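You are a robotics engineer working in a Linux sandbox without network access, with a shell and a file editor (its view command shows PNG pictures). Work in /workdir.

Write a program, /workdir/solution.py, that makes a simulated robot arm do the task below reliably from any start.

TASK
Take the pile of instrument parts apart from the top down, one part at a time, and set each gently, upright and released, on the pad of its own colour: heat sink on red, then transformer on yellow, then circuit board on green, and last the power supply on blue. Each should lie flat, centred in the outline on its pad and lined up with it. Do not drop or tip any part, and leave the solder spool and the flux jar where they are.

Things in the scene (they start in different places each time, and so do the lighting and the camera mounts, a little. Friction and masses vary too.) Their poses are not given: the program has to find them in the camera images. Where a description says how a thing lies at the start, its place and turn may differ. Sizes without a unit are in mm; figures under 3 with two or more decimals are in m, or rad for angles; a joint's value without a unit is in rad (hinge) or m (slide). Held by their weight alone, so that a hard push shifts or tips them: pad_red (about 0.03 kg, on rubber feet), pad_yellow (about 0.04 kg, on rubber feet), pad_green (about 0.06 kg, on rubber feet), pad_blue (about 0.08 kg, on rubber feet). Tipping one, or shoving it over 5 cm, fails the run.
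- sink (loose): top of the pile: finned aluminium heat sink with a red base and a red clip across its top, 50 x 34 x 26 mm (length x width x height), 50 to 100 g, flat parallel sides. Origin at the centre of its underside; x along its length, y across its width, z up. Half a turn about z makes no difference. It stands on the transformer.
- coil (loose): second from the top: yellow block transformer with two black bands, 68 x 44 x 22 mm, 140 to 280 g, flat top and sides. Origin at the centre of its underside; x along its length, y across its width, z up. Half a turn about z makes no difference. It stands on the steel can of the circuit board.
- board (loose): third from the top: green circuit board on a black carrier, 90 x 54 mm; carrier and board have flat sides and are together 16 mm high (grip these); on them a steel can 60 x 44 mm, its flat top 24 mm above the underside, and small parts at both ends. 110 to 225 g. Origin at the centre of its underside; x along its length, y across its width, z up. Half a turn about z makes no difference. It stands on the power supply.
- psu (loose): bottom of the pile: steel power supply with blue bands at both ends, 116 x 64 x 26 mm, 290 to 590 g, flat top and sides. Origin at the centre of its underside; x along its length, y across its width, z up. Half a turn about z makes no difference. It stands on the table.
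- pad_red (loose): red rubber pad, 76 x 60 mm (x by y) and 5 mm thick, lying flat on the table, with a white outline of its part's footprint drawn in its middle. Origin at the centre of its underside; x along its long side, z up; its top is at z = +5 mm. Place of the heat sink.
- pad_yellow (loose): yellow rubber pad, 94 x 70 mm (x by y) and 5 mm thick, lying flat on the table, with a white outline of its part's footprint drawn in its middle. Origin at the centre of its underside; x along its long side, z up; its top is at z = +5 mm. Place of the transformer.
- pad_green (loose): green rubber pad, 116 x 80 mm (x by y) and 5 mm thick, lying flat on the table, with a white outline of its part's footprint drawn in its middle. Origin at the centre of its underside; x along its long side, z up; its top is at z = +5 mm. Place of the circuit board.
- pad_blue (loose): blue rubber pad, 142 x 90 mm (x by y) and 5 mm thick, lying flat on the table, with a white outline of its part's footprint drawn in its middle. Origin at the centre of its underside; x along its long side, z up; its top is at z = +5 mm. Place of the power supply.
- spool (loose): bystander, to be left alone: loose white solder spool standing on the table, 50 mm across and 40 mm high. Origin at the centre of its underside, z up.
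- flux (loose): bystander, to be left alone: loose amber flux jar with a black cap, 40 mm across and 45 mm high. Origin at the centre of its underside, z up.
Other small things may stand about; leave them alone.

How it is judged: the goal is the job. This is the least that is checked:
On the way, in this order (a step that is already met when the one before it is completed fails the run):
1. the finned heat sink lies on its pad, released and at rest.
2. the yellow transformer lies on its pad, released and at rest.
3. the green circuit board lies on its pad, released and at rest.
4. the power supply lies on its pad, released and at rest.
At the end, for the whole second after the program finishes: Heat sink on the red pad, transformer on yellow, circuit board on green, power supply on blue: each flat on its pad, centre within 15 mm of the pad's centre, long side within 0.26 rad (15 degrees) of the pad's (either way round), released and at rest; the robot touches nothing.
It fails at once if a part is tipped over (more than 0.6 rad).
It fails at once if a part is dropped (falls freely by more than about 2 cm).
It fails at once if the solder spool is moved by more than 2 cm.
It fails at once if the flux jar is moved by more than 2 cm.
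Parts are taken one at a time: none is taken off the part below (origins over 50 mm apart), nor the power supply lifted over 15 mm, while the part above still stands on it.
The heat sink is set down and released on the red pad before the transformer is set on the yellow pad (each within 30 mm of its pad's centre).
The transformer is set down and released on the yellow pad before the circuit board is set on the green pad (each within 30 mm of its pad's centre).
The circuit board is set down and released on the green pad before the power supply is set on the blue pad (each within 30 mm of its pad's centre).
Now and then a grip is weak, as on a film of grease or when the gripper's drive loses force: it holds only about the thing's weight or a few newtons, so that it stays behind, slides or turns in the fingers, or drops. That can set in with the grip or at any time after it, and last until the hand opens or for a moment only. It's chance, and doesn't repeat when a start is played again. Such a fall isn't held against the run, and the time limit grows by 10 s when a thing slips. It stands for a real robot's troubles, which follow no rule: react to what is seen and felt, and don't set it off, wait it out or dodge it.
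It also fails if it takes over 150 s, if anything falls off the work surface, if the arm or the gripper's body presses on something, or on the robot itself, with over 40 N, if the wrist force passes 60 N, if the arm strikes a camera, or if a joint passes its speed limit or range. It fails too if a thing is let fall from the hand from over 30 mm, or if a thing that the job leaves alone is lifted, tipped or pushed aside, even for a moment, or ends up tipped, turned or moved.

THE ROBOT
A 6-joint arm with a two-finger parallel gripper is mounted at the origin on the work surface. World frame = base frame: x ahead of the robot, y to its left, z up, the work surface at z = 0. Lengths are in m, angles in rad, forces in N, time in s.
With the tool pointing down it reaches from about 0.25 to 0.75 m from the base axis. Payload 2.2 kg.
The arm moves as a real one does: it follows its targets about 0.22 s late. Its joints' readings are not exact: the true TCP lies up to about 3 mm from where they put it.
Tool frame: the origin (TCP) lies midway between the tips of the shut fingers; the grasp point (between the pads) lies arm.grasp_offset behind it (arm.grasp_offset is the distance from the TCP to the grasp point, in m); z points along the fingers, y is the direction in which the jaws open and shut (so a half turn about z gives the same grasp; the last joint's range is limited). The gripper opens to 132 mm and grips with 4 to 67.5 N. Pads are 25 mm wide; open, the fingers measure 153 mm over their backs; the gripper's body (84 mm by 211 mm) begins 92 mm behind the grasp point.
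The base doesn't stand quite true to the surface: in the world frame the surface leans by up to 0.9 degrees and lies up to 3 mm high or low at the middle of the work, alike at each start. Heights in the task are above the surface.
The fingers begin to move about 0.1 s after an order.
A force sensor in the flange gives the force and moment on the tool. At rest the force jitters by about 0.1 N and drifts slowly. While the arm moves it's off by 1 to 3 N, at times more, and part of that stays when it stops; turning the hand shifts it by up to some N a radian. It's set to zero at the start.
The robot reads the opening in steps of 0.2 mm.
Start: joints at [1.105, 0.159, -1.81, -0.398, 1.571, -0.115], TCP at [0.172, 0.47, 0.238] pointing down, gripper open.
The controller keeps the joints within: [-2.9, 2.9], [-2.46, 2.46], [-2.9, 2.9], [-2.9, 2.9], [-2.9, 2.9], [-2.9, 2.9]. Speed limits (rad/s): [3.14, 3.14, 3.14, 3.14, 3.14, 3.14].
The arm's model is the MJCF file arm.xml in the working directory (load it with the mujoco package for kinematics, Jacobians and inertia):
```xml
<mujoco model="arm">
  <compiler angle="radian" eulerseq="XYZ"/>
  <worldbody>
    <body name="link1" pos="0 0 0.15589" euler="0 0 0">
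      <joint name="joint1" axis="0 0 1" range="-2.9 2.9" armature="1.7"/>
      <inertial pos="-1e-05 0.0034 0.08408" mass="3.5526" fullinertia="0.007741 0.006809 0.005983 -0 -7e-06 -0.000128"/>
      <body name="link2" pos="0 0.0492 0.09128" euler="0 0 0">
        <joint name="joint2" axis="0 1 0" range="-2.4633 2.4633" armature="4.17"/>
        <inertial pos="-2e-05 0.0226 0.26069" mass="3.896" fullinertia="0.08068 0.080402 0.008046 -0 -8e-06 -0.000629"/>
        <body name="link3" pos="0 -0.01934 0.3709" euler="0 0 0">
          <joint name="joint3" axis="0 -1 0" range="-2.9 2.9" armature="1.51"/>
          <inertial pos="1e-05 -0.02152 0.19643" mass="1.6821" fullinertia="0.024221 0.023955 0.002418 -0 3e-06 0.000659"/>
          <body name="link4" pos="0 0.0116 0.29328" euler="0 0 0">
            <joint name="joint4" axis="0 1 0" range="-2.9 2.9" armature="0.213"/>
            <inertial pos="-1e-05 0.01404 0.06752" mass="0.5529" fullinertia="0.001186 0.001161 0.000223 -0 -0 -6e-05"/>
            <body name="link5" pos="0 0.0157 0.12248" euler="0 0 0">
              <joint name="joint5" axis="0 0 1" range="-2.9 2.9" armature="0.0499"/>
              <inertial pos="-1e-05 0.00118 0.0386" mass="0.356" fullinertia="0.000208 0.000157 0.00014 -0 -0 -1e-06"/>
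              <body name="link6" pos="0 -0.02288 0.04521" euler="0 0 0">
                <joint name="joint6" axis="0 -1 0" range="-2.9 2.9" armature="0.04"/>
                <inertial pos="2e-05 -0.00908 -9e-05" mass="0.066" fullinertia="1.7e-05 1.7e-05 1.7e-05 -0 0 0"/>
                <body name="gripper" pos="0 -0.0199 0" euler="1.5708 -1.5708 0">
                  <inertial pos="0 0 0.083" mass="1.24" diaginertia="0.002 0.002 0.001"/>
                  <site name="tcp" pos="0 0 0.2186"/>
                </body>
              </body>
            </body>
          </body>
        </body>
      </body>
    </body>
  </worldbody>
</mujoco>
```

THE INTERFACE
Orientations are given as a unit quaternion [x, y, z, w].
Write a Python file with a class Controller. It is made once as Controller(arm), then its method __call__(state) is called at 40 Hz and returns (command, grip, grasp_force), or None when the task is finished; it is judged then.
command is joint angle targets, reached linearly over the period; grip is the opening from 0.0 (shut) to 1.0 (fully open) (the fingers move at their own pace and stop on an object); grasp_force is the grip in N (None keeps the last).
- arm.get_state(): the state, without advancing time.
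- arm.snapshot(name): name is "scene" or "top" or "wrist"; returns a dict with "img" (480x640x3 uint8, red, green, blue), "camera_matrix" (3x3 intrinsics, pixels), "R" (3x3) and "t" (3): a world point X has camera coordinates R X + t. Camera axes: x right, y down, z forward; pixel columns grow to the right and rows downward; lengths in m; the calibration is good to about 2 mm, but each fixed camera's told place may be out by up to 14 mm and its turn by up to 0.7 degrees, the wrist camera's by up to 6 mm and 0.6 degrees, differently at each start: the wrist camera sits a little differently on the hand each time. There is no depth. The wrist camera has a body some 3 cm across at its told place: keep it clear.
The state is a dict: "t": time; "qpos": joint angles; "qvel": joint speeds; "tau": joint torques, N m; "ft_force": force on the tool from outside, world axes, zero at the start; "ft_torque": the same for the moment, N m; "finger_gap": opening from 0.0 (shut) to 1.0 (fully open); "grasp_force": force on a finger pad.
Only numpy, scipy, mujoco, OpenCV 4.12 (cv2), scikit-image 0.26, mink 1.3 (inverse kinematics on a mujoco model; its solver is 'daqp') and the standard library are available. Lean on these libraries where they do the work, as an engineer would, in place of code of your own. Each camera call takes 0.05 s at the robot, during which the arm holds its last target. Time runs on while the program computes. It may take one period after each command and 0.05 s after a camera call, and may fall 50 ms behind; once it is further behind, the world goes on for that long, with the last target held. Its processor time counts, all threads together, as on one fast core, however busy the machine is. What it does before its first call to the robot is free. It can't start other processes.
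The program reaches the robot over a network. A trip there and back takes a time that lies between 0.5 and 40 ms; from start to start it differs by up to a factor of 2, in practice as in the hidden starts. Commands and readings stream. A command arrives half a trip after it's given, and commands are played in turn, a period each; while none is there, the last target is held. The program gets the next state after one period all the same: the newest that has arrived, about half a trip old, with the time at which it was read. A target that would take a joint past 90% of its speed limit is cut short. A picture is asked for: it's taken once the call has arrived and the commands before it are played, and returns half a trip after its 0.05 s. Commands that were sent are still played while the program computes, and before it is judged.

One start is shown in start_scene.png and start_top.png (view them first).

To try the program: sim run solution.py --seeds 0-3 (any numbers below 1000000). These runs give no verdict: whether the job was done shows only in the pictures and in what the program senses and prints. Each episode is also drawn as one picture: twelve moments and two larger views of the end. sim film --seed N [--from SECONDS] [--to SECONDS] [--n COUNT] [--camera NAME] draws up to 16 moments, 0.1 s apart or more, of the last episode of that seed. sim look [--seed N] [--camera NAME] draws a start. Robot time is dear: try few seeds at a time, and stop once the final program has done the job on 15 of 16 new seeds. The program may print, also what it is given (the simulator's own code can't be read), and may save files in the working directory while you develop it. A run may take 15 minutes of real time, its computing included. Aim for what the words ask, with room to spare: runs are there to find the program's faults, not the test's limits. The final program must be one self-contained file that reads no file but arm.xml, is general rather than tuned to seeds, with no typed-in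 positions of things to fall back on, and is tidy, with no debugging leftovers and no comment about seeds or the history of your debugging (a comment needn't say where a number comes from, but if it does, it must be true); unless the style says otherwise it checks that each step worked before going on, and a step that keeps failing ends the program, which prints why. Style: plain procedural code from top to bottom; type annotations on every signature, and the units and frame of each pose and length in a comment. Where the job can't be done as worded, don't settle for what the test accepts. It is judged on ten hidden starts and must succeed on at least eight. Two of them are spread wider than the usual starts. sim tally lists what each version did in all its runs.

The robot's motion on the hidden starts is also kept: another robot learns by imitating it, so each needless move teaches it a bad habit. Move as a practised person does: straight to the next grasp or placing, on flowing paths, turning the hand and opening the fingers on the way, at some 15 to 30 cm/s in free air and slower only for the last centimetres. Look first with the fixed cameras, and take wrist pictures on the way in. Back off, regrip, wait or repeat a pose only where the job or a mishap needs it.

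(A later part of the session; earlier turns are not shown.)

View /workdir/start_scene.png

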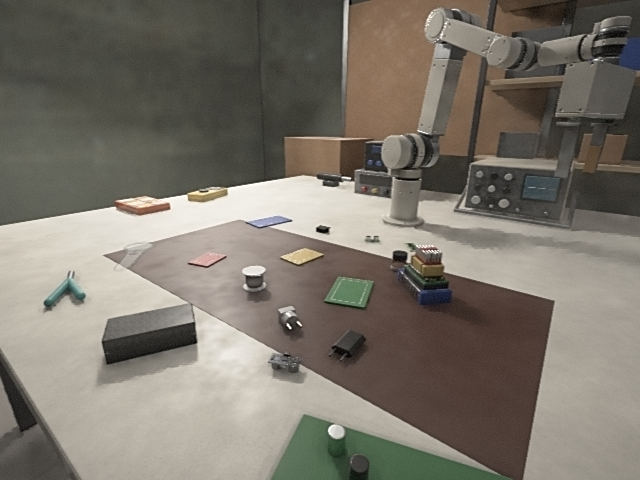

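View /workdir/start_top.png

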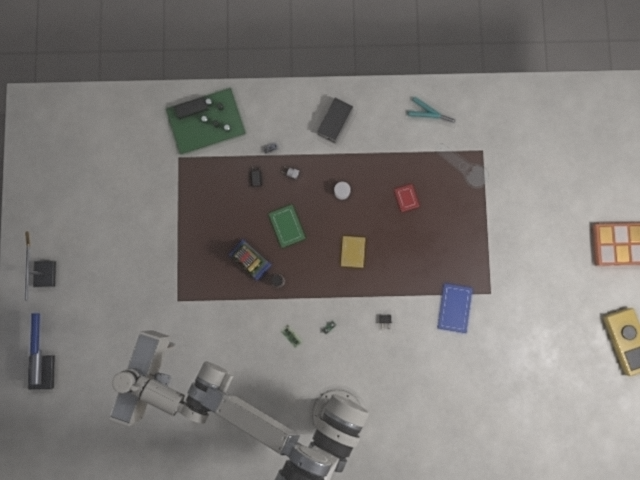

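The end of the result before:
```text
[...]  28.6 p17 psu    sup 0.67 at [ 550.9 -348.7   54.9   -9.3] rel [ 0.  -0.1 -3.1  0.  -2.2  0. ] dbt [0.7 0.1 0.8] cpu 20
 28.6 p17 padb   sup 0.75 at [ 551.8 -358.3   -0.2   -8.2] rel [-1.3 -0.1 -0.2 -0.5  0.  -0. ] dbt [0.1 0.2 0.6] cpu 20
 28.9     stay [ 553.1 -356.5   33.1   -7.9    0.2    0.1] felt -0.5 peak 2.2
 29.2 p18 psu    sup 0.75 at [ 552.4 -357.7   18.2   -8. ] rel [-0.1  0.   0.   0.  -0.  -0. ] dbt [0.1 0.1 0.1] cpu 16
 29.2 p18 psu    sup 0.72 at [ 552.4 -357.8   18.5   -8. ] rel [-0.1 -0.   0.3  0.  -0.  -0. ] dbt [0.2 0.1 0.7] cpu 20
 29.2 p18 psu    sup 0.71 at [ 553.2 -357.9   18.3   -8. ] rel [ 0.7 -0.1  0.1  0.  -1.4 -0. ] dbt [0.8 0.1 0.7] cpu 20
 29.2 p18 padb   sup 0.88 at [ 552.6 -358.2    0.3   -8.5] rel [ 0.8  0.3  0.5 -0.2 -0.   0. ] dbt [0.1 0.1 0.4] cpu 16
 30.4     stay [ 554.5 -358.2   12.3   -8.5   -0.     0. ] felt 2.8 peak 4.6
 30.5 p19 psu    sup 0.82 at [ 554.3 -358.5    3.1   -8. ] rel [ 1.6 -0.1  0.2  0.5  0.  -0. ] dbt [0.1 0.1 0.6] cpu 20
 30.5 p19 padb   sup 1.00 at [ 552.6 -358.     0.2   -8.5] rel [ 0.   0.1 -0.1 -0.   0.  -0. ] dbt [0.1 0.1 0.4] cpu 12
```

```bash
cd /workdir && python dev/lg.py cfc515 16.7 17.7 1 | cut -c1-170; echo; python dev/lg.py cfc515 19.6 20.4 1 | cut -c1-170
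```

```text
16.700 [512.8 -29.6  33.6 102.7] [513.2 -29.8  45.6 102.5] open 68 gap 68.0 gf 0.0 [-1.3 -0.2  0.9] [ 0.2 -0.6  3. ]
16.725 [512.8 -29.6  32.5 102.7] [513.  -29.8  43.1 102.5] open 68 gap 68.0 gf 0.0 [-1.2  0.6  0.1] [ 0.8 -1.6  4. ]
16.750 [512.8 -29.6  31.7 102.7] [512.9 -29.7  40.7 102.6] open 68 gap 68.0 gf 0.0 [-2.3  1.   0.1] [ 0.  -1.1  3. ]
16.775 [512.8 -29.6  31.2 102.7] [512.8 -29.7  38.6 102.6] open 68 gap 68.0 gf 0.0 [-2.2  0.4  0. ] [-0.1 -0.9  3. ]
16.800 [512.8 -29.6  30.9 102.7] [512.6 -29.6  36.8 102.6] open 68 gap 68.0 gf 0.0 [-1.5 -0.  -0.1] [ 0.2 -1.1  4.2]
16.825 [512.8 -29.6  30.7 102.7] [512.5 -29.6  35.2 102.7] open 68 gap 68.0 gf 0.0 [-1.9  0.2  0.3] [ 0.1 -1.1  2.1]
16.850 [512.8 -29.6  30.6 102.7] [512.4 -29.6  33.9 102.7] open 68 gap 68.0 gf 0.0 [-1.5 -0.3 -0.1] [-0.9 -1.7  2.3]
16.875 [512.8 -29.6  30.6 102.7] [512.4 -29.6  32.9 102.7] open 0 gap 68.0 gf 0.0 [-1.3 -0.2  0.3] [-0.   0.3  3.4]
16.900 [512.8 -29.6  30.6 102.7] [512.4 -29.6  32.2 102.7] open 0 gap 68.0 gf 0.0 [-1.6 -0.4 -0.2] [-0.7 -1.4  3.1]
16.925 [512.8 -29.6  30.6 102.7] [512.4 -29.6  31.7 102.7] open 0 gap 68.0 gf 0.0 [-2.  -0.1 -0.2] [ 0.7 -1.4  3.6]
16.950 [512.8 -29.6  30.6 102.7] [512.5 -29.6  31.4 102.7] open 0 gap 68.0 gf 0.0 [-1.9 -0.2  0.3] [ 0.3 -1.2  3.7]
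16.975 [512.8 -29.6  30.6 102.7] [512.6 -29.6  31.2 102.7] open 0 gap 68.0 gf 0.0 [-1.9 -0.6  1. ] [ 0.  -0.8  3.8]
17.000 [512.8 -29.6  30.6 102.7] [512.7 -29.6  31.1 102.7] open 0 gap 67.6 gf 0.0 [-1.8  0.1  0.7] [ 0.3 -1.4  4.5]
17.025 [512.8 -29.6  30.6 102.7] [512.8 -29.6  31.1 102.7] open 0 gap 64.7 gf 0.0 [-1.8  0.3  0.7] [-0.2 -1.1  3.6]
17.050 [512.8 -29.6  30.6 102.7] [512.9 -29.6  31.1 102.7] open 0 gap 60.2 gf 0.0 [-1.9  0.2  0.7] [ 0.6 -1.4  2.9]
17.075 [512.8 -29.6  30.6 102.7] [513.  -29.6  31.1 102.7] open 0 gap 54.6 gf 0.0 [-1.6  0.2  0.5] [ 0.  -1.   2.9]
17.100 [512.8 -29.6  30.6 102.7] [513.  -29.6  31.1 102.7] open 0 gap 53.8 gf 14.0 [-2.2  0.1  1.5] [ 1.2 16.3  2.6]
17.125 [512.8 -29.6  30.7 102.7] [513.  -29.6  31.1 102.7] open 0 gap 53.8 gf 14.0 [-2.5  0.1  1.8] [ 0.4 19.7  3. ]
17.150 [512.8 -29.6  31.  102.7] [513.  -29.6  31.1 102.7] open 0 gap 53.8 gf 14.0 [-2.5 -0.1  2.1] [-0.4 21.4  2.5]
17.175 [512.8 -29.6  31.6 102.7] [513.  -29.6  31.1 102.7] open 0 gap 53.8 gf 14.0 [-2.4  0.3  1.9] [-1.1 22.7  2.6]
17.200 [512.8 -29.6  32.6 102.7] [513.  -29.6  31.1 102.7] open 0 gap 53.8 gf 14.0 [-2.   0.4  1.9] [-2.  17.6  2.9]
17.225 [512.8 -29.6  33.9 102.7] [513.  -29.6  31.1 102.7] open 0 gap 53.8 gf 14.0 [-2.3  0.2  1.6] [-2.1 17.8  2.1]
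17.250 [512.8 -29.6  35.7 102.7] [513.  -29.6  31.1 102.7] open 0 gap 53.8 gf 14.0 [-2.1  0.3  1.8] [-1.9 17.6  2.8]
17.275 [512.8 -29.6  37.9 102.7] [513.  -29.6  31.1 102.7] open 0 gap 53.8 gf 14.0 [-2.3 -0.   1.4] [-2.4 17.8  2.7]
17.300 [512.8 -29.6  40.6 102.7] [513.  -29.6  31.1 102.7] open 0 gap 53.8 gf 7.9 [-0.8 -0.2  0.5] [ -4.3 -16.3   2.4]
17.325 [512.8 -29.6  43.6 102.7] [512.6 -29.6  31.1 102.7] open 0 gap 53.8 gf 4.8 [-1.4 -0.7 -0.2] [ -4.4 -14.    3.5]
17.350 [512.8 -29.5  47.  102.7] [511.8 -29.4  31.4 102.7] open 0 gap 53.8 gf 4.0 [-1.7 -0.  -0.7] [  0.2 -11.3   3.6]
17.375 [512.8 -29.4  50.7 102.7] [510.9 -29.3  32.2 102.7] open 0 gap 53.8 gf 3.8 [-2.1 -0.8 -0.4] [  1.  -10.3   3.2]
17.400 [513.  -29.1  54.6 102.6] [510.  -29.1  33.5 102.7] open 0 gap 53.8 gf 3.7 [-2.5 -0.3 -1. ] [  1.2 -10.    3.6]
17.425 [513.1 -28.6  58.5 102.5] [509.2 -28.9  35.4 102.7] open 0 gap 53.8 gf 3.7 [-2.6  0.  -1.7] [ 0.3 -9.8  3.1]
17.450 [513.4 -28.   62.1 102.3] [508.5 -28.8  37.8 102.7] open 0 gap 53.8 gf 3.7 [-2.8  0.3 -1. ] [ 1.9 -4.1  2.8]
17.475 [513.7 -27.   65.6 102. ] [508.2 -28.7  40.7 102.7] open 0 gap 53.0 gf 1.9 [-0.9 -1.6 -1.8] [ -0.2 -23.4   2.3]
17.500 [514.2 -25.8  68.6 101.6] [508.1 -28.5  43.9 102.7] open 0 gap 44.0 gf 2.2 [-3.2 -1.6  0.6] [-5.6 -0.9  3.1]
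17.525 [514.8 -24.2  71.3 101.2] [508.4 -28.2  47.4 102.6] open 0 gap 43.8 gf 3.6 [-2.4 -0.9 -1.2] [-7.2  9.3  3.4]
17.550 [515.4 -22.5  73.7 100.7] [508.9 -27.8  51.  102.5] open 68 gap 35.3 gf 0.0 [-1.6 -0.3 -1.3] [-3.2 -3.2  4.4]
17.575 [516.1 -20.8  76.  100.2] [509.6 -27.2  54.6 102.2] open 68 gap 21.8 gf 0.0 [-1.2 -1.1 -0.3] [-6.1 -4.4  2.7]
17.600 [516.6 -19.3  78.1  99.7] [510.3 -26.3  58.  101.9] open 68 gap 12.9 gf 0.0 [-1.8 -1.2  2. ] [-7.1 -2.9  2.8]
17.625 [517.1 -18.1  79.9  99.4] [511.  -25.2  61.2 101.5] open 68 gap 7.6 gf 0.0 [-1.9 -0.5  0.9] [-3.1 -3.9  4.8]
17.650 [517.5 -17.1  81.3  99.1] [511.7 -23.9  64.  101.2] open 68 gap 4.5 gf 0.0 [-2.3  0.5  0.9] [-1.8 -3.5  3.8]
17.675 [517.8 -16.3  82.3  98.9] [512.3 -22.6  66.7 100.8] open 68 gap 3.5 gf 0.0 [-2.7  1.7  1.2] [-1.7 -3.8  2.3]
17.700 [517.9 -15.9  83.   98.7] [512.9 -21.3  69.1 100.5] open 68 gap 6.4 gf 0.0 [-1.3  1.   0.8] [ 0.4 -3.4  2.5]

19.600 [508.2 -30.1  29.8 103.1] [507.9 -30.9  34.7 103. ] open 68 gap 68.0 gf 0.0 [-1.6  0.8 -0.7] [ 0.6 -0.8  3.8]
19.625 [508.2 -30.1  29.7 103.1] [507.8 -30.9  33.4 103. ] open 68 gap 68.0 gf 0.0 [-1.7  0.1  0.3] [ 0.4 -0.8  3.1]
19.650 [508.2 -30.1  29.7 103.1] [507.8 -30.9  32.3 103. ] open 0 gap 68.0 gf 0.0 [-1.8 -0.1  0.8] [ 0.3 -0.4  2.3]
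19.675 [508.2 -30.1  29.7 103.1] [507.8 -30.9  31.6 103. ] open 0 gap 68.0 gf 0.0 [-2.1  0.3  0.7] [-1.1 -0.4  2.8]
19.700 [508.2 -30.1  29.7 103.1] [507.9 -30.9  31.  103. ] open 0 gap 68.0 gf 0.0 [-1.9  0.7  0.1] [ 0.1 -0.   2.9]
19.725 [508.2 -30.1  29.7 103.1] [507.9 -30.9  30.7 103. ] open 0 gap 68.0 gf 0.0 [-1.7  0.4  0.3] [-0.8 -1.1  3.1]
19.750 [508.2 -30.1  29.7 103.1] [508.  -30.9  30.5 103. ] open 0 gap 68.0 gf 0.0 [-1.9  0.2  0.3] [-0.1 -0.6  3. ]
19.775 [508.2 -30.1  29.7 103.1] [508.1 -31.   30.4 103. ] open 0 gap 67.6 gf 0.0 [-2.1  0.5  0.9] [ 0.  -0.5  2.2]
19.800 [508.2 -30.1  29.7 103.1] [508.2 -31.   30.4 103. ] open 0 gap 64.7 gf 0.0 [-2.   0.5  0.9] [-0.5 -0.7  2.8]
19.825 [508.2 -30.1  29.7 103.1] [508.3 -31.   30.3 103. ] open 0 gap 60.2 gf 0.0 [-1.9  0.5  1. ] [-1.3 -1.1  2.2]
19.850 [508.2 -30.1  29.7 103.1] [508.4 -31.   30.3 103. ] open 0 gap 54.6 gf 2.1 [-0.2 -0.4 -1.5] [  3.8 -68.3  -2.2]
19.875 [508.2 -30.1  29.7 103.1] [508.4 -31.   30.3 103. ] open 0 gap 53.8 gf 14.0 [-2.6  0.6  1.4] [ 3.2 15.4  1.6]
19.900 [508.2 -30.1  29.8 103.1] [508.5 -31.   30.3 103. ] open 0 gap 53.8 gf 14.0 [-2.6  0.4  1.9] [-7.9 20.2  2.9]
19.925 [508.2 -30.1  30.2 103.1] [508.5 -31.   30.3 103. ] open 0 gap 53.8 gf 14.0 [-2.2  0.4  1.9] [-1.6 21.8  2.6]
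19.950 [508.2 -30.1  30.7 103.1] [508.5 -31.   30.3 103. ] open 0 gap 53.8 gf 14.0 [-2.3  0.3  2.2] [-1.3 24.3  3.6]
19.975 [508.2 -30.1  31.7 103.1] [508.5 -31.   30.3 103. ] open 0 gap 53.8 gf 14.0 [-2.3  0.2  2.1] [-1.8 20.4  2. ]
20.000 [508.2 -30.1  33.  103.1] [508.5 -31.   30.3 103. ] open 0 gap 53.8 gf 14.0 [-2.3  0.8  1.9] [-1.4 21.1  1.9]
20.025 [508.2 -30.1  34.8 103.1] [508.5 -31.   30.3 103. ] open 0 gap 53.8 gf 14.0 [-2.   0.3  1.9] [-1.3 20.8  2. ]
20.050 [508.2 -30.1  37.  103.1] [508.5 -31.   30.3 103. ] open 0 gap 53.8 gf 14.0 [-2.4  0.3  1.9] [-1.2 20.7  2.2]
20.075 [508.2 -30.1  39.7 103.1] [508.5 -31.   30.3 103. ] open 0 gap 53.8 gf 14.0 [-1.1  0.1  1.4] [ -5.9 -12.    2.6]
20.100 [508.2 -30.1  42.7 103.1] [508.1 -31.   30.4 103. ] open 0 gap 53.8 gf 14.0 [-1.2  0.8 -0.4] [ -3.9 -15.3   2. ]
20.125 [508.2 -30.1  46.2 103.1] [507.3 -30.8  30.6 103. ] open 0 gap 53.8 gf 14.0 [-1.4  0.4 -1.7] [ 0.4 -4.7  3.2]
20.150 [508.3 -30.   49.8 103.1] [506.2 -30.6  31.2 103. ] open 0 gap 53.8 gf 14.0 [-1.4  0.3 -2.2] [-1.5 -1.6  3.2]
20.175 [508.4 -29.7  53.7 103. ] [505.3 -30.4  32.5 103. ] open 0 gap 53.8 gf 14.0 [-1.9  0.2 -2.2] [-0.6 -1.9  3.6]
20.200 [508.5 -29.3  57.6 102.9] [504.4 -30.3  34.4 103. ] open 0 gap 53.8 gf 14.0 [-2.3  0.2 -2.7] [-2.6 -2.7  3.4]
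20.225 [508.8 -28.7  61.4 102.7] [503.6 -30.1  36.7 103. ] open 0 gap 53.8 gf 14.0 [-2.   0.  -2.6] [-0.8  4.1  2.6]
20.250 [509.1 -27.8  64.8 102.4] [503.1 -30.   39.5 103. ] open 0 gap 53.8 gf 14.0 [-1.7  0.7 -2. ] [-0.8  1.9  2.5]
20.275 [509.6 -26.6  68.  102.1] [503.  -30.   42.7 103. ] open 0 gap 53.8 gf 14.0 [-2.2  1.1 -2.1] [-1.1  2.5  3.3]
20.300 [510.2 -25.1  70.7 101.6] [503.2 -30.   46.1 102.9] open 0 gap 53.8 gf 14.0 [-1.6  1.1 -1.4] [-2.6 -0.4  2.5]
20.325 [510.9 -23.2  73.1 101.1] [503.6 -29.9  49.7 102.7] open 0 gap 53.8 gf 14.0 [-1.8  1.1 -0.3] [-8.8  0.9  3.1]
20.350 [511.8 -21.   75.  100.4] [504.2 -29.5  53.3 102.4] open 0 gap 53.8 gf 14.0 [-2.4  0.4 -1.1] [-8.2 -1.5  4. ]
20.375 [512.8 -18.4  76.4  99.7] [504.9 -28.9  56.8 102.1] open 0 gap 53.8 gf 14.0 [-2.7  0.5 -1.8] [-9.9 -2.   2.5]
20.400 [514.  -15.4  77.4  98.8] [505.7 -28.   60.1 101.7] open 0 gap 53.8 gf 14.0 [-0.9 -0.1 -1.4] [-8.7 -1.   3.3]
```

```bash
cd /workdir && cat > dev/t_clear.py <<'E'
import glob,pickle,numpy as np,sys
for f in sorted(glob.glob('/workdir/dev/data/run_*.pkl')):
    if len(sys.argv)>1 and f[-10:-4] not in sys.argv: continue
    d=pickle.load(open(f,'rb')); L=d['log']
    h=np.array([l['hand'] for l in L]); t=np.array([l['t'] for l in L]); held=np.array([bool(l['held']) for l in L])
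    up=[];dn=[]
    def dev(i,js):
        e=h[js,:2]-h[i,:2]; c,s=np.cos(h[i,3]),np.sin(h[i,3]); y=-s*e[:,0]+c*e[:,1]; return '%.1f(%.1f)'%(np.abs(y).max()*1000,np.linalg.norm(e,axis=1).max()*1000)
    for i in np.flatnonzero(held[:-1]&~held[1:]):
        if h[i,2]>.02: continue
        i+=8; j=i
        while j<len(h)-1 and h[j,2]<h[i,2]+.019: j+=1
        up.append(dev(i,np.arange(i,j+1)))
    for i in np.flatnonzero(~held[:-1]&held[1:]):
        j=i
        while h[j,2]<h[i,2]+.019: j-=1
        dn.append(dev(i,np.arange(j,i)))
    print(f[-10:-4],'up',*up,' down',*dn)
E
python dev/t_clear.py
```

```text
1bcba6 up 1.7(4.7) 2.5(4.3) 4.0(5.2) 1.7(4.5)  down 0.4(1.0) 0.7(2.4) 2.1(2.5) 1.7(3.8)
327e2e up  down 1.8(5.2)
3f7a22 up 3.4(4.8) 1.8(5.3) 4.8(5.5)  down 0.6(1.2) 0.2(0.6) 0.8(1.4) 0.2(0.7) 0.1(0.7) 0.4(1.8) 0.2(2.3)
6ab270 up 2.0(5.3) 2.7(5.5) 0.8(4.5)  down 2.1(2.4) 0.6(0.6) 0.5(0.9) 0.2(0.8) 1.0(1.6)
87c277 up 0.7(5.3) 3.2(4.6) 1.9(4.5) 0.7(4.3)  down 1.3(1.4) 0.8(1.0) 1.8(1.8) 1.3(1.4) 1.9(2.0) 0.6(0.8) 1.5(1.6) 0.6(0.6)
8c787e up 0.2(4.8) 4.0(4.9) 0.2(3.0) 4.1(5.1)  down 2.2(2.8) 0.7(1.5) 0.5(0.7) 1.3(1.3)
9c8043 up 1.2(4.9) 1.2(2.6) 2.2(3.0) 4.1(4.3)  down 0.7(1.9) 0.8(1.3) 1.6(2.3) 2.0(2.7) 0.7(1.2)
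cfc515 up 0.7(5.2) 3.3(4.6) 0.0(3.9) 1.8(3.5)  down 1.8(1.8) 1.2(1.6) 0.6(0.6) 0.6(0.6) 0.6(0.6)
d912dc up 1.0(5.5) 4.1(4.6) 0.8(4.6) 3.0(4.3)  down 0.3(1.9) 3.1(5.9) 1.2(2.2) 0.4(3.1) 0.3(1.4)
db303d up 3.2(5.4) 0.7(4.7) 3.1(4.6) 4.5(5.0)  down 4.4(4.9) 0.7(2.5) 0.4(1.5) 2.1(2.3)
dcc347 up 0.6(5.1) 2.8(4.7) 3.6(4.6) 1.5(3.2)  down 1.8(2.4) 0.6(0.8) 1.7(2.8) 1.3(1.4) 1.9(2.9)
df5db2 up 3.5(5.1) 4.6(4.7) 4.5(4.6) 4.2(4.2)  down 1.6(1.9) 0.8(1.6) 1.2(2.8) 0.6(0.7)
fd4932 up 3.9(5.0) 1.6(4.4) 2.5(5.3) 3.4(4.3)  down 1.6(1.8) 1.2(2.5) 2.2(3.7) 0.8(2.5)
```

```bash
cd /workdir && python - <<'E'
import sys; sys.path.insert(0,'dev')
from ed import Ed
e=Ed()
e.rep("FINGER_ROOM = 0.007 ","FINGER_ROOM = 0.009 ")
e.rep("yield robot.joints.q, robot.opening / FULL_OPENING, robot.grip","yield robot.joints.q, min(robot.opening / FULL_OPENING, 1.0), robot.grip")
e.rep("""class Controller:
""",'''class Controller:
    """Hands out the job's commands, one per period."""

''')
e.save()
E
sed -n '735,960p' solution.py; sim run solution.py --seeds 100-103
```

```text
    if best.support > 0.9:
        return best
    leaning = max((locate(view, part.edges, sighting.pose, (0.006, 0.006, 0.018, 0.6, 0.6, 0.1))
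                   for sighting in level), key=lambda sighting: sighting.support)
    return leaning if leaning.support > best.support + 0.1 else best


# -------------------------------------------------------------------------------------- task

def obstacle_top(index: int) -> float:
    """Height (m above the surface) of the tallest other thing while a part has its turn."""
    return max(CLUTTER_TOP, PARTS[index].level)


def grasp_pose(scene: Scene, index: int, by_ends: bool) -> np.ndarray:
    """The hand's pose in a part's frame to grip it by its sides or by its ends.

    On a leaning part it is higher up, so that the lower finger stays clear of the surface.
    """
    part, turn = PARTS[index], (0, 0, np.pi / 2 * by_ends)
    jaw_slope = abs((scene.parts[index] @ make_pose((0, 0, 0), turn))[2, 1])
    return make_pose((0, 0, part.grip_height + min(0.015 * jaw_slope, 0.006)), turn)


def fingers_blocked(scene: Scene, index: int, by_ends: bool) -> bool:
    """Whether the open fingers would come down on another part."""
    back = PARTS[index].size[1 - by_ends] / 2 + FINGER_ROOM + 0.011
    # Points on the fingertips (m, hand frame).
    tips = np.array([(x, side * y, 0, 1) for x in (-0.013, 0, 0.013) for y in (back - 0.011, back)
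                     for side in (1, -1)])
    hand = scene.parts[index] @ grasp_pose(scene, index, by_ends)
    for other, (part, pose) in enumerate(zip(PARTS, scene.parts)):
        x, y, z, _ = np.linalg.inv(pose) @ hand @ tips.T
        over = (abs(x) < part.size[0] / 2 + 0.002) & (abs(y) < part.size[1] / 2 + 0.002)
        if other != index and np.any(over & (z < part.size[2] - 0.003)):
            return True
    return False


def reach_for(robot: Robot, scene: Scene, index: int, by_ends: bool) -> Motion:
    """Bring the open fingers down on both sides of a part, looking at it on the way in."""
    part, here = PARTS[index], end_place(robot)
    grasp = grasp_pose(scene, index, by_ends)
    onward = hand_places(scene.pads[index], grasp, WRIST_RANGE)
    choices = hand_places(scene.parts[index], grasp, WRIST_RANGE)
    turns = [abs(place[3] - here[3]) + abs(least_turn(onward, place)[3] - place[3])
             for place in choices]
    goal = choices[np.argmin(turns)]
    # The part's highest corner (m above the surface).
    top = (solid_of(part, 0) @ scene.parts[index][2, :3]).max() + scene.parts[index][2, 3]
    arrival = set_off(robot, above(goal, max(top + 0.04, obstacle_top(index) + HEADROOM)))
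    descend(robot, above(goal, top + 0.018), free=0.01)
    yield from run_until(robot, min(robot.clock + 0.5, arrival - 0.5))
    robot.opening = part.size[1 - by_ends] + 2 * FINGER_ROOM
    yield from run_until(robot, arrival - 0.12)
    if not look_at_part(robot, scene, index):
        raise Mishap("it is not where it was expected")
    goal = least_turn(hand_places(scene.parts[index], grasp, np.pi), goal)
    steer(robot, above(goal, top + 0.018))
    descend(robot, goal, free=0.01)
    deadline = end_time(robot) + 1.0
    while np.linalg.norm(hand_pose(robot)[:3, 3] - goal[:3]) > 0.003:
        yield from tick(robot)
        if push_felt(robot) > 8 or robot.clock > deadline:
            stay(robot)
            raise Blocked("the fingers were stopped on the way down")


def take_hold(robot: Robot, scene: Scene, index: int,
              by_ends: bool) -> Generator[Command, None, np.ndarray]:
    """Shut the fingers on a part; return its pose in the hand frame."""
    part, pose = PARTS[index], scene.parts[index]
    width = part.size[1 - by_ends]
    robot.opening, robot.grip = 0.0, part.grip
    deadline = robot.clock + 0.8
    while robot.state["grasp_force"] < 0.7 * part.grip or abs(finger_gap(robot) - width) > 0.002:
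        yield from tick(robot)
        if robot.clock > deadline:
            robot.opening = width + 2 * FINGER_ROOM
            raise Mishap("the grip did not take")
    robot.least_gap = width - part.slack
    # The height (m, table frame) that the surface has if the part lies on it, a pad or the pile.
    surface = min((pose[2, 3] - seat for seat in (0, PAD_TOP, part.level)), key=abs)
    if abs(surface) < 0.005 and tilt_of(pose) < 0.03:
        scene.surface = surface
    x, _, z = (np.linalg.inv(hand_pose(robot)) @ pose)[:3, 3]
    return make_pose((x, 0, z), (0, 0, np.pi / 2 * by_ends))


def release_places(scene: Scene, index: int, in_hand: np.ndarray,
                   turn_range: float) -> list[np.ndarray]:
    """The places that hold a part, posed thus in the hand frame, just above its pad's middle."""
    x, y, _, yaw, _, _ = place_of(scene.pads[index])
    seat = pose_of((x, y, scene.surface + PAD_TOP + HOVER, yaw, 0, 0))
    return hand_places(seat, np.linalg.inv(in_hand), turn_range)


def touch_down(robot: Robot, goal: np.ndarray) -> Motion:
    """Come down to a place and creep on below it; stop as soon as the held part meets something."""
    steer(robot, goal)
    creep = HOVER + 0.005
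    add_stroke(robot, -creep * UP, end_time(robot) - 0.15, creep / CREEP_SPEED, 0.1)
    deadline = end_time(robot) + 0.25
    while robot.clock < deadline:
        yield from tick(robot)
        if push_felt(robot) > (2.5 if hand_pose(robot)[2, 3] < goal[2] + 0.002 else 7):
            break
    stay(robot)


def put_down(robot: Robot, scene: Scene, index: int, in_hand: np.ndarray) -> Motion:
    """Carry the held part (posed thus in the hand frame) to its pad and set it down."""
    part, here = PARTS[index], end_place(robot)
    goal = least_turn(release_places(scene, index, in_hand, WRIST_RANGE), here)
    height = max(here[2], obstacle_top(index) - in_hand[2, 3]) + HEADROOM
    arrival = set_off(robot, above(goal, height))
    descend(robot, goal, free=HEADROOM - 0.005)
    yield from run_until(robot, arrival - 0.1)
    for _ in range(2):
        view, hand = wrist_view(robot)
        in_hand = look_in_hand(view, hand, part, in_hand)
        look_at_pad(past_fingers(robot, view, hand), scene, index, hand @ in_hand)
        goal = least_turn(release_places(scene, index, in_hand, np.pi), goal)
        yield from touch_down(robot, goal)
        if hand_pose(robot)[2, 3] < goal[2] + 0.005:
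            break
        print(f"{robot.state['t']:.1f} s, {part.name}: it touched earlier than expected")
        yield from run_until(robot, robot.clock + 0.25)
    scene.parts[index] = hand_pose(robot) @ in_hand


def let_go(robot: Robot, width: float) -> Motion:
    """Open the fingers around a part of this width (m); return once they have left it."""
    gap, deadline = finger_gap(robot), robot.clock + 0.8
    robot.least_gap, robot.opening = -1.0, width + 2 * FINGER_ROOM
    while finger_gap(robot) < gap + 0.002:
        yield from tick(robot)
        if robot.clock > deadline:
            raise GiveUp("the fingers do not open")


def on_its_pad(scene: Scene, index: int) -> bool:
    """Whether a part is known to lie flat in the outline on its pad."""
    relative = np.linalg.inv(scene.pads[index]) @ scene.parts[index]
    x, y, z, yaw, _, _ = place_of(relative)
    return (np.hypot(x, y) < 0.006 and abs(z - PAD_TOP) < 0.008 and abs(np.sin(yaw)) < 0.08
            and tilt_of(relative) < 0.15)


def check_placing(robot: Robot, scene: Scene, index: int) -> None:
    """Look between the opening fingers to see that a part lies where it should."""
    view, hand = wrist_view(robot)
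    x, y, z, yaw, _, _ = place_of(scene.parts[index])
    seen = locate(view, PARTS[index].edges, pose_of((x, y, z, yaw, 0, 0)),
                  (0.008, 0.004, 0.003, 0, 0, 0.05))
    if seen.support < 0.35:
        raise Mishap("it is not seen on its pad")
    scene.parts[index] = seen.pose
    look_at_pad(past_fingers(robot, view, hand), scene, index, seen.pose)
    if not on_its_pad(scene, index):
        raise Mishap("it lies askew on its pad")


def find_again(robot: Robot, scene: Scene, index: int) -> Motion:
    """After a mishap: stop, open the fingers, and look for the part around where it was last."""
    part, spot = PARTS[index], scene.parts[index][:3, 3]
    if robot.least_gap > 0:
        spot = hand_pose(robot)[:3, 3]
        robot.least_gap, robot.opening = -1.0, robot.least_gap + part.slack + 2 * FINGER_ROOM
    brake(robot)
    yield from run_until(robot, robot.clock + 0.25)
    for height, reach in ((obstacle_top(index) + part.size[2] + 0.04, 0.06), (0.22, 0.14)):
        set_off(robot, np.r_[spot[:2], height, end_place(robot)[3], 0, 0])
        yield from run_until(robot, end_time(robot))
        view = past_fingers(robot, *wrist_view(robot))
        seen = look_for_fallen(view, part, spot, reach)
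        if seen.support > 0.5 and seen.doubt[:2].max() < 0.003 and tilt_of(seen.pose) < 0.7:
            scene.parts[index] = seen.pose
            return
        robot.opening = FULL_OPENING
    raise GiveUp(f"the {part.name} is not to be seen upright")


def move_part(robot: Robot, scene: Scene, index: int) -> Motion:
    """Bring one part to its pad, trying anew after a mishap."""
    by_ends = False
    for _ in range(ATTEMPTS):
        try:
            yield from reach_for(robot, scene, index, by_ends)
            in_hand = yield from take_hold(robot, scene, index, by_ends)
            yield from put_down(robot, scene, index, in_hand)
            yield from let_go(robot, PARTS[index].size[1 - by_ends])
            check_placing(robot, scene, index)
            return
        except Mishap as mishap:
            print(f"{robot.state['t']:.1f} s, {PARTS[index].name}: {mishap}")
            sides_failed = isinstance(mishap, Blocked) and not by_ends
        yield from find_again(robot, scene, index)
        if on_its_pad(scene, index):
            return
        by_ends = ((sides_failed or fingers_blocked(scene, index, by_ends=False))
                   and not fingers_blocked(scene, index, by_ends=True))
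    raise GiveUp(f"the {PARTS[index].name} is not on its pad after {ATTEMPTS} attempts")


def unstack(robot: Robot) -> Motion:
    """The whole job."""
    try:
        calibrate_wrist(robot)
        scene = survey(robot)
        if scene is None:
            print("something is hidden from the top camera: drawing the arm in")
            inward = end_place(robot)
            inward[:2] *= INNER_RADIUS / np.hypot(*inward[:2])
            yield from run_until(robot, set_off(robot, inward))
            scene = survey(robot)
        if scene is None:
            raise GiveUp("the top camera does not show the pile and all four pads")
        for index, part in enumerate(PARTS):
            yield from move_part(robot, scene, index)
            print(f"{robot.state['t']:.1f} s, {part.name}: placed")
    except GiveUp as reason:
        print(f"stopped: {reason}")
    here = end_place(robot)
    set_off(robot, above(here, max(here[2], CLUTTER_TOP + HEADROOM)))
    yield from run_until(robot, end_time(robot))
seed 100: ran (28.64 s, 0.22 s of it while the program computed)
  peaks (forces smoothed over 0.04 s; joint_speed as a share of its limit): {'wrist_N': 12.3, 'joint_speed': 0.28}
  printed:
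    6.7 s, heat sink: placed
    13.5 s, transformer: placed
    19.9 s, circuit board: placed
    26.5 s, power supply: placed
seed 101: ran (32.63 s, 0.1 s of it while the program computed)
  peaks (forces smoothed over 0.04 s; joint_speed as a share of its limit): {'wrist_N': 5.11, 'joint_speed': 0.28}
  printed:
    7.8 s, heat sink: placed
    15.1 s, transformer: placed
    23.5 s, circuit board: placed
    30.5 s, power supply: placed
seed 102: ran (34.1 s, 0.33 s of it while the program computed)
  peaks (forces smoothed over 0.04 s; joint_speed as a share of its limit): {'wrist_N': 6.89, 'joint_speed': 0.28}
  printed:
    9.8 s, heat sink: placed
    17.4 s, transformer: placed
    20.7 s, circuit board: it slipped out of the fingers
    25.2 s, circuit board: placed
    31.9 s, power supply: placed
seed 103: ran (28.99 s, 0.29 s of it while the program computed)
  peaks (forces smoothed over 0.04 s; joint_speed as a share of its limit): {'wrist_N': 6.46, 'joint_speed': 0.2}
  printed:
    4.6 s, heat sink: it slipped out of the fingers
    9.9 s, heat sink: placed
    15.3 s, transformer: placed
    20.7 s, circuit board: placed
    26.9 s, power supply: placed
seed 100 drawn, picture: /workdir/pics/film_32_100.png
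seed 101 drawn, picture: /workdir/pics/film_32_101.png
seed 102 drawn, picture: /workdir/pics/film_32_102.png
seed 103 drawn, picture: /workdir/pics/film_32_103.png
4 run
```

View /workdir/pics/film_32_100.png

```bash
cd /workdir && cat > dev/ends.py <<'E'
import sys,glob,cv2,numpy as np
ims=[]
for s in sys.argv[1:]:
    f=sorted(glob.glob(f'/workdir/pics/film_*_{s}.png'),key=lambda f:int(f.split('_')[-2]))[-1]; im=cv2.imread(f)
    top=cv2.resize(im[675+110:675+350,600+110:600+510],None,fx=2.25,fy=2.25,interpolation=cv2.INTER_CUBIC); w=cv2.resize(im[675:,:600],(720,540))
    cv2.putText(top,s,(5,25),0,.9,(0,255,255),2); ims.append(np.hstack([top,w]))
cv2.imwrite('/tmp/e.png',np.vstack(ims))
E
python dev/ends.py 100 101 102 103
```

View /tmp/e.png

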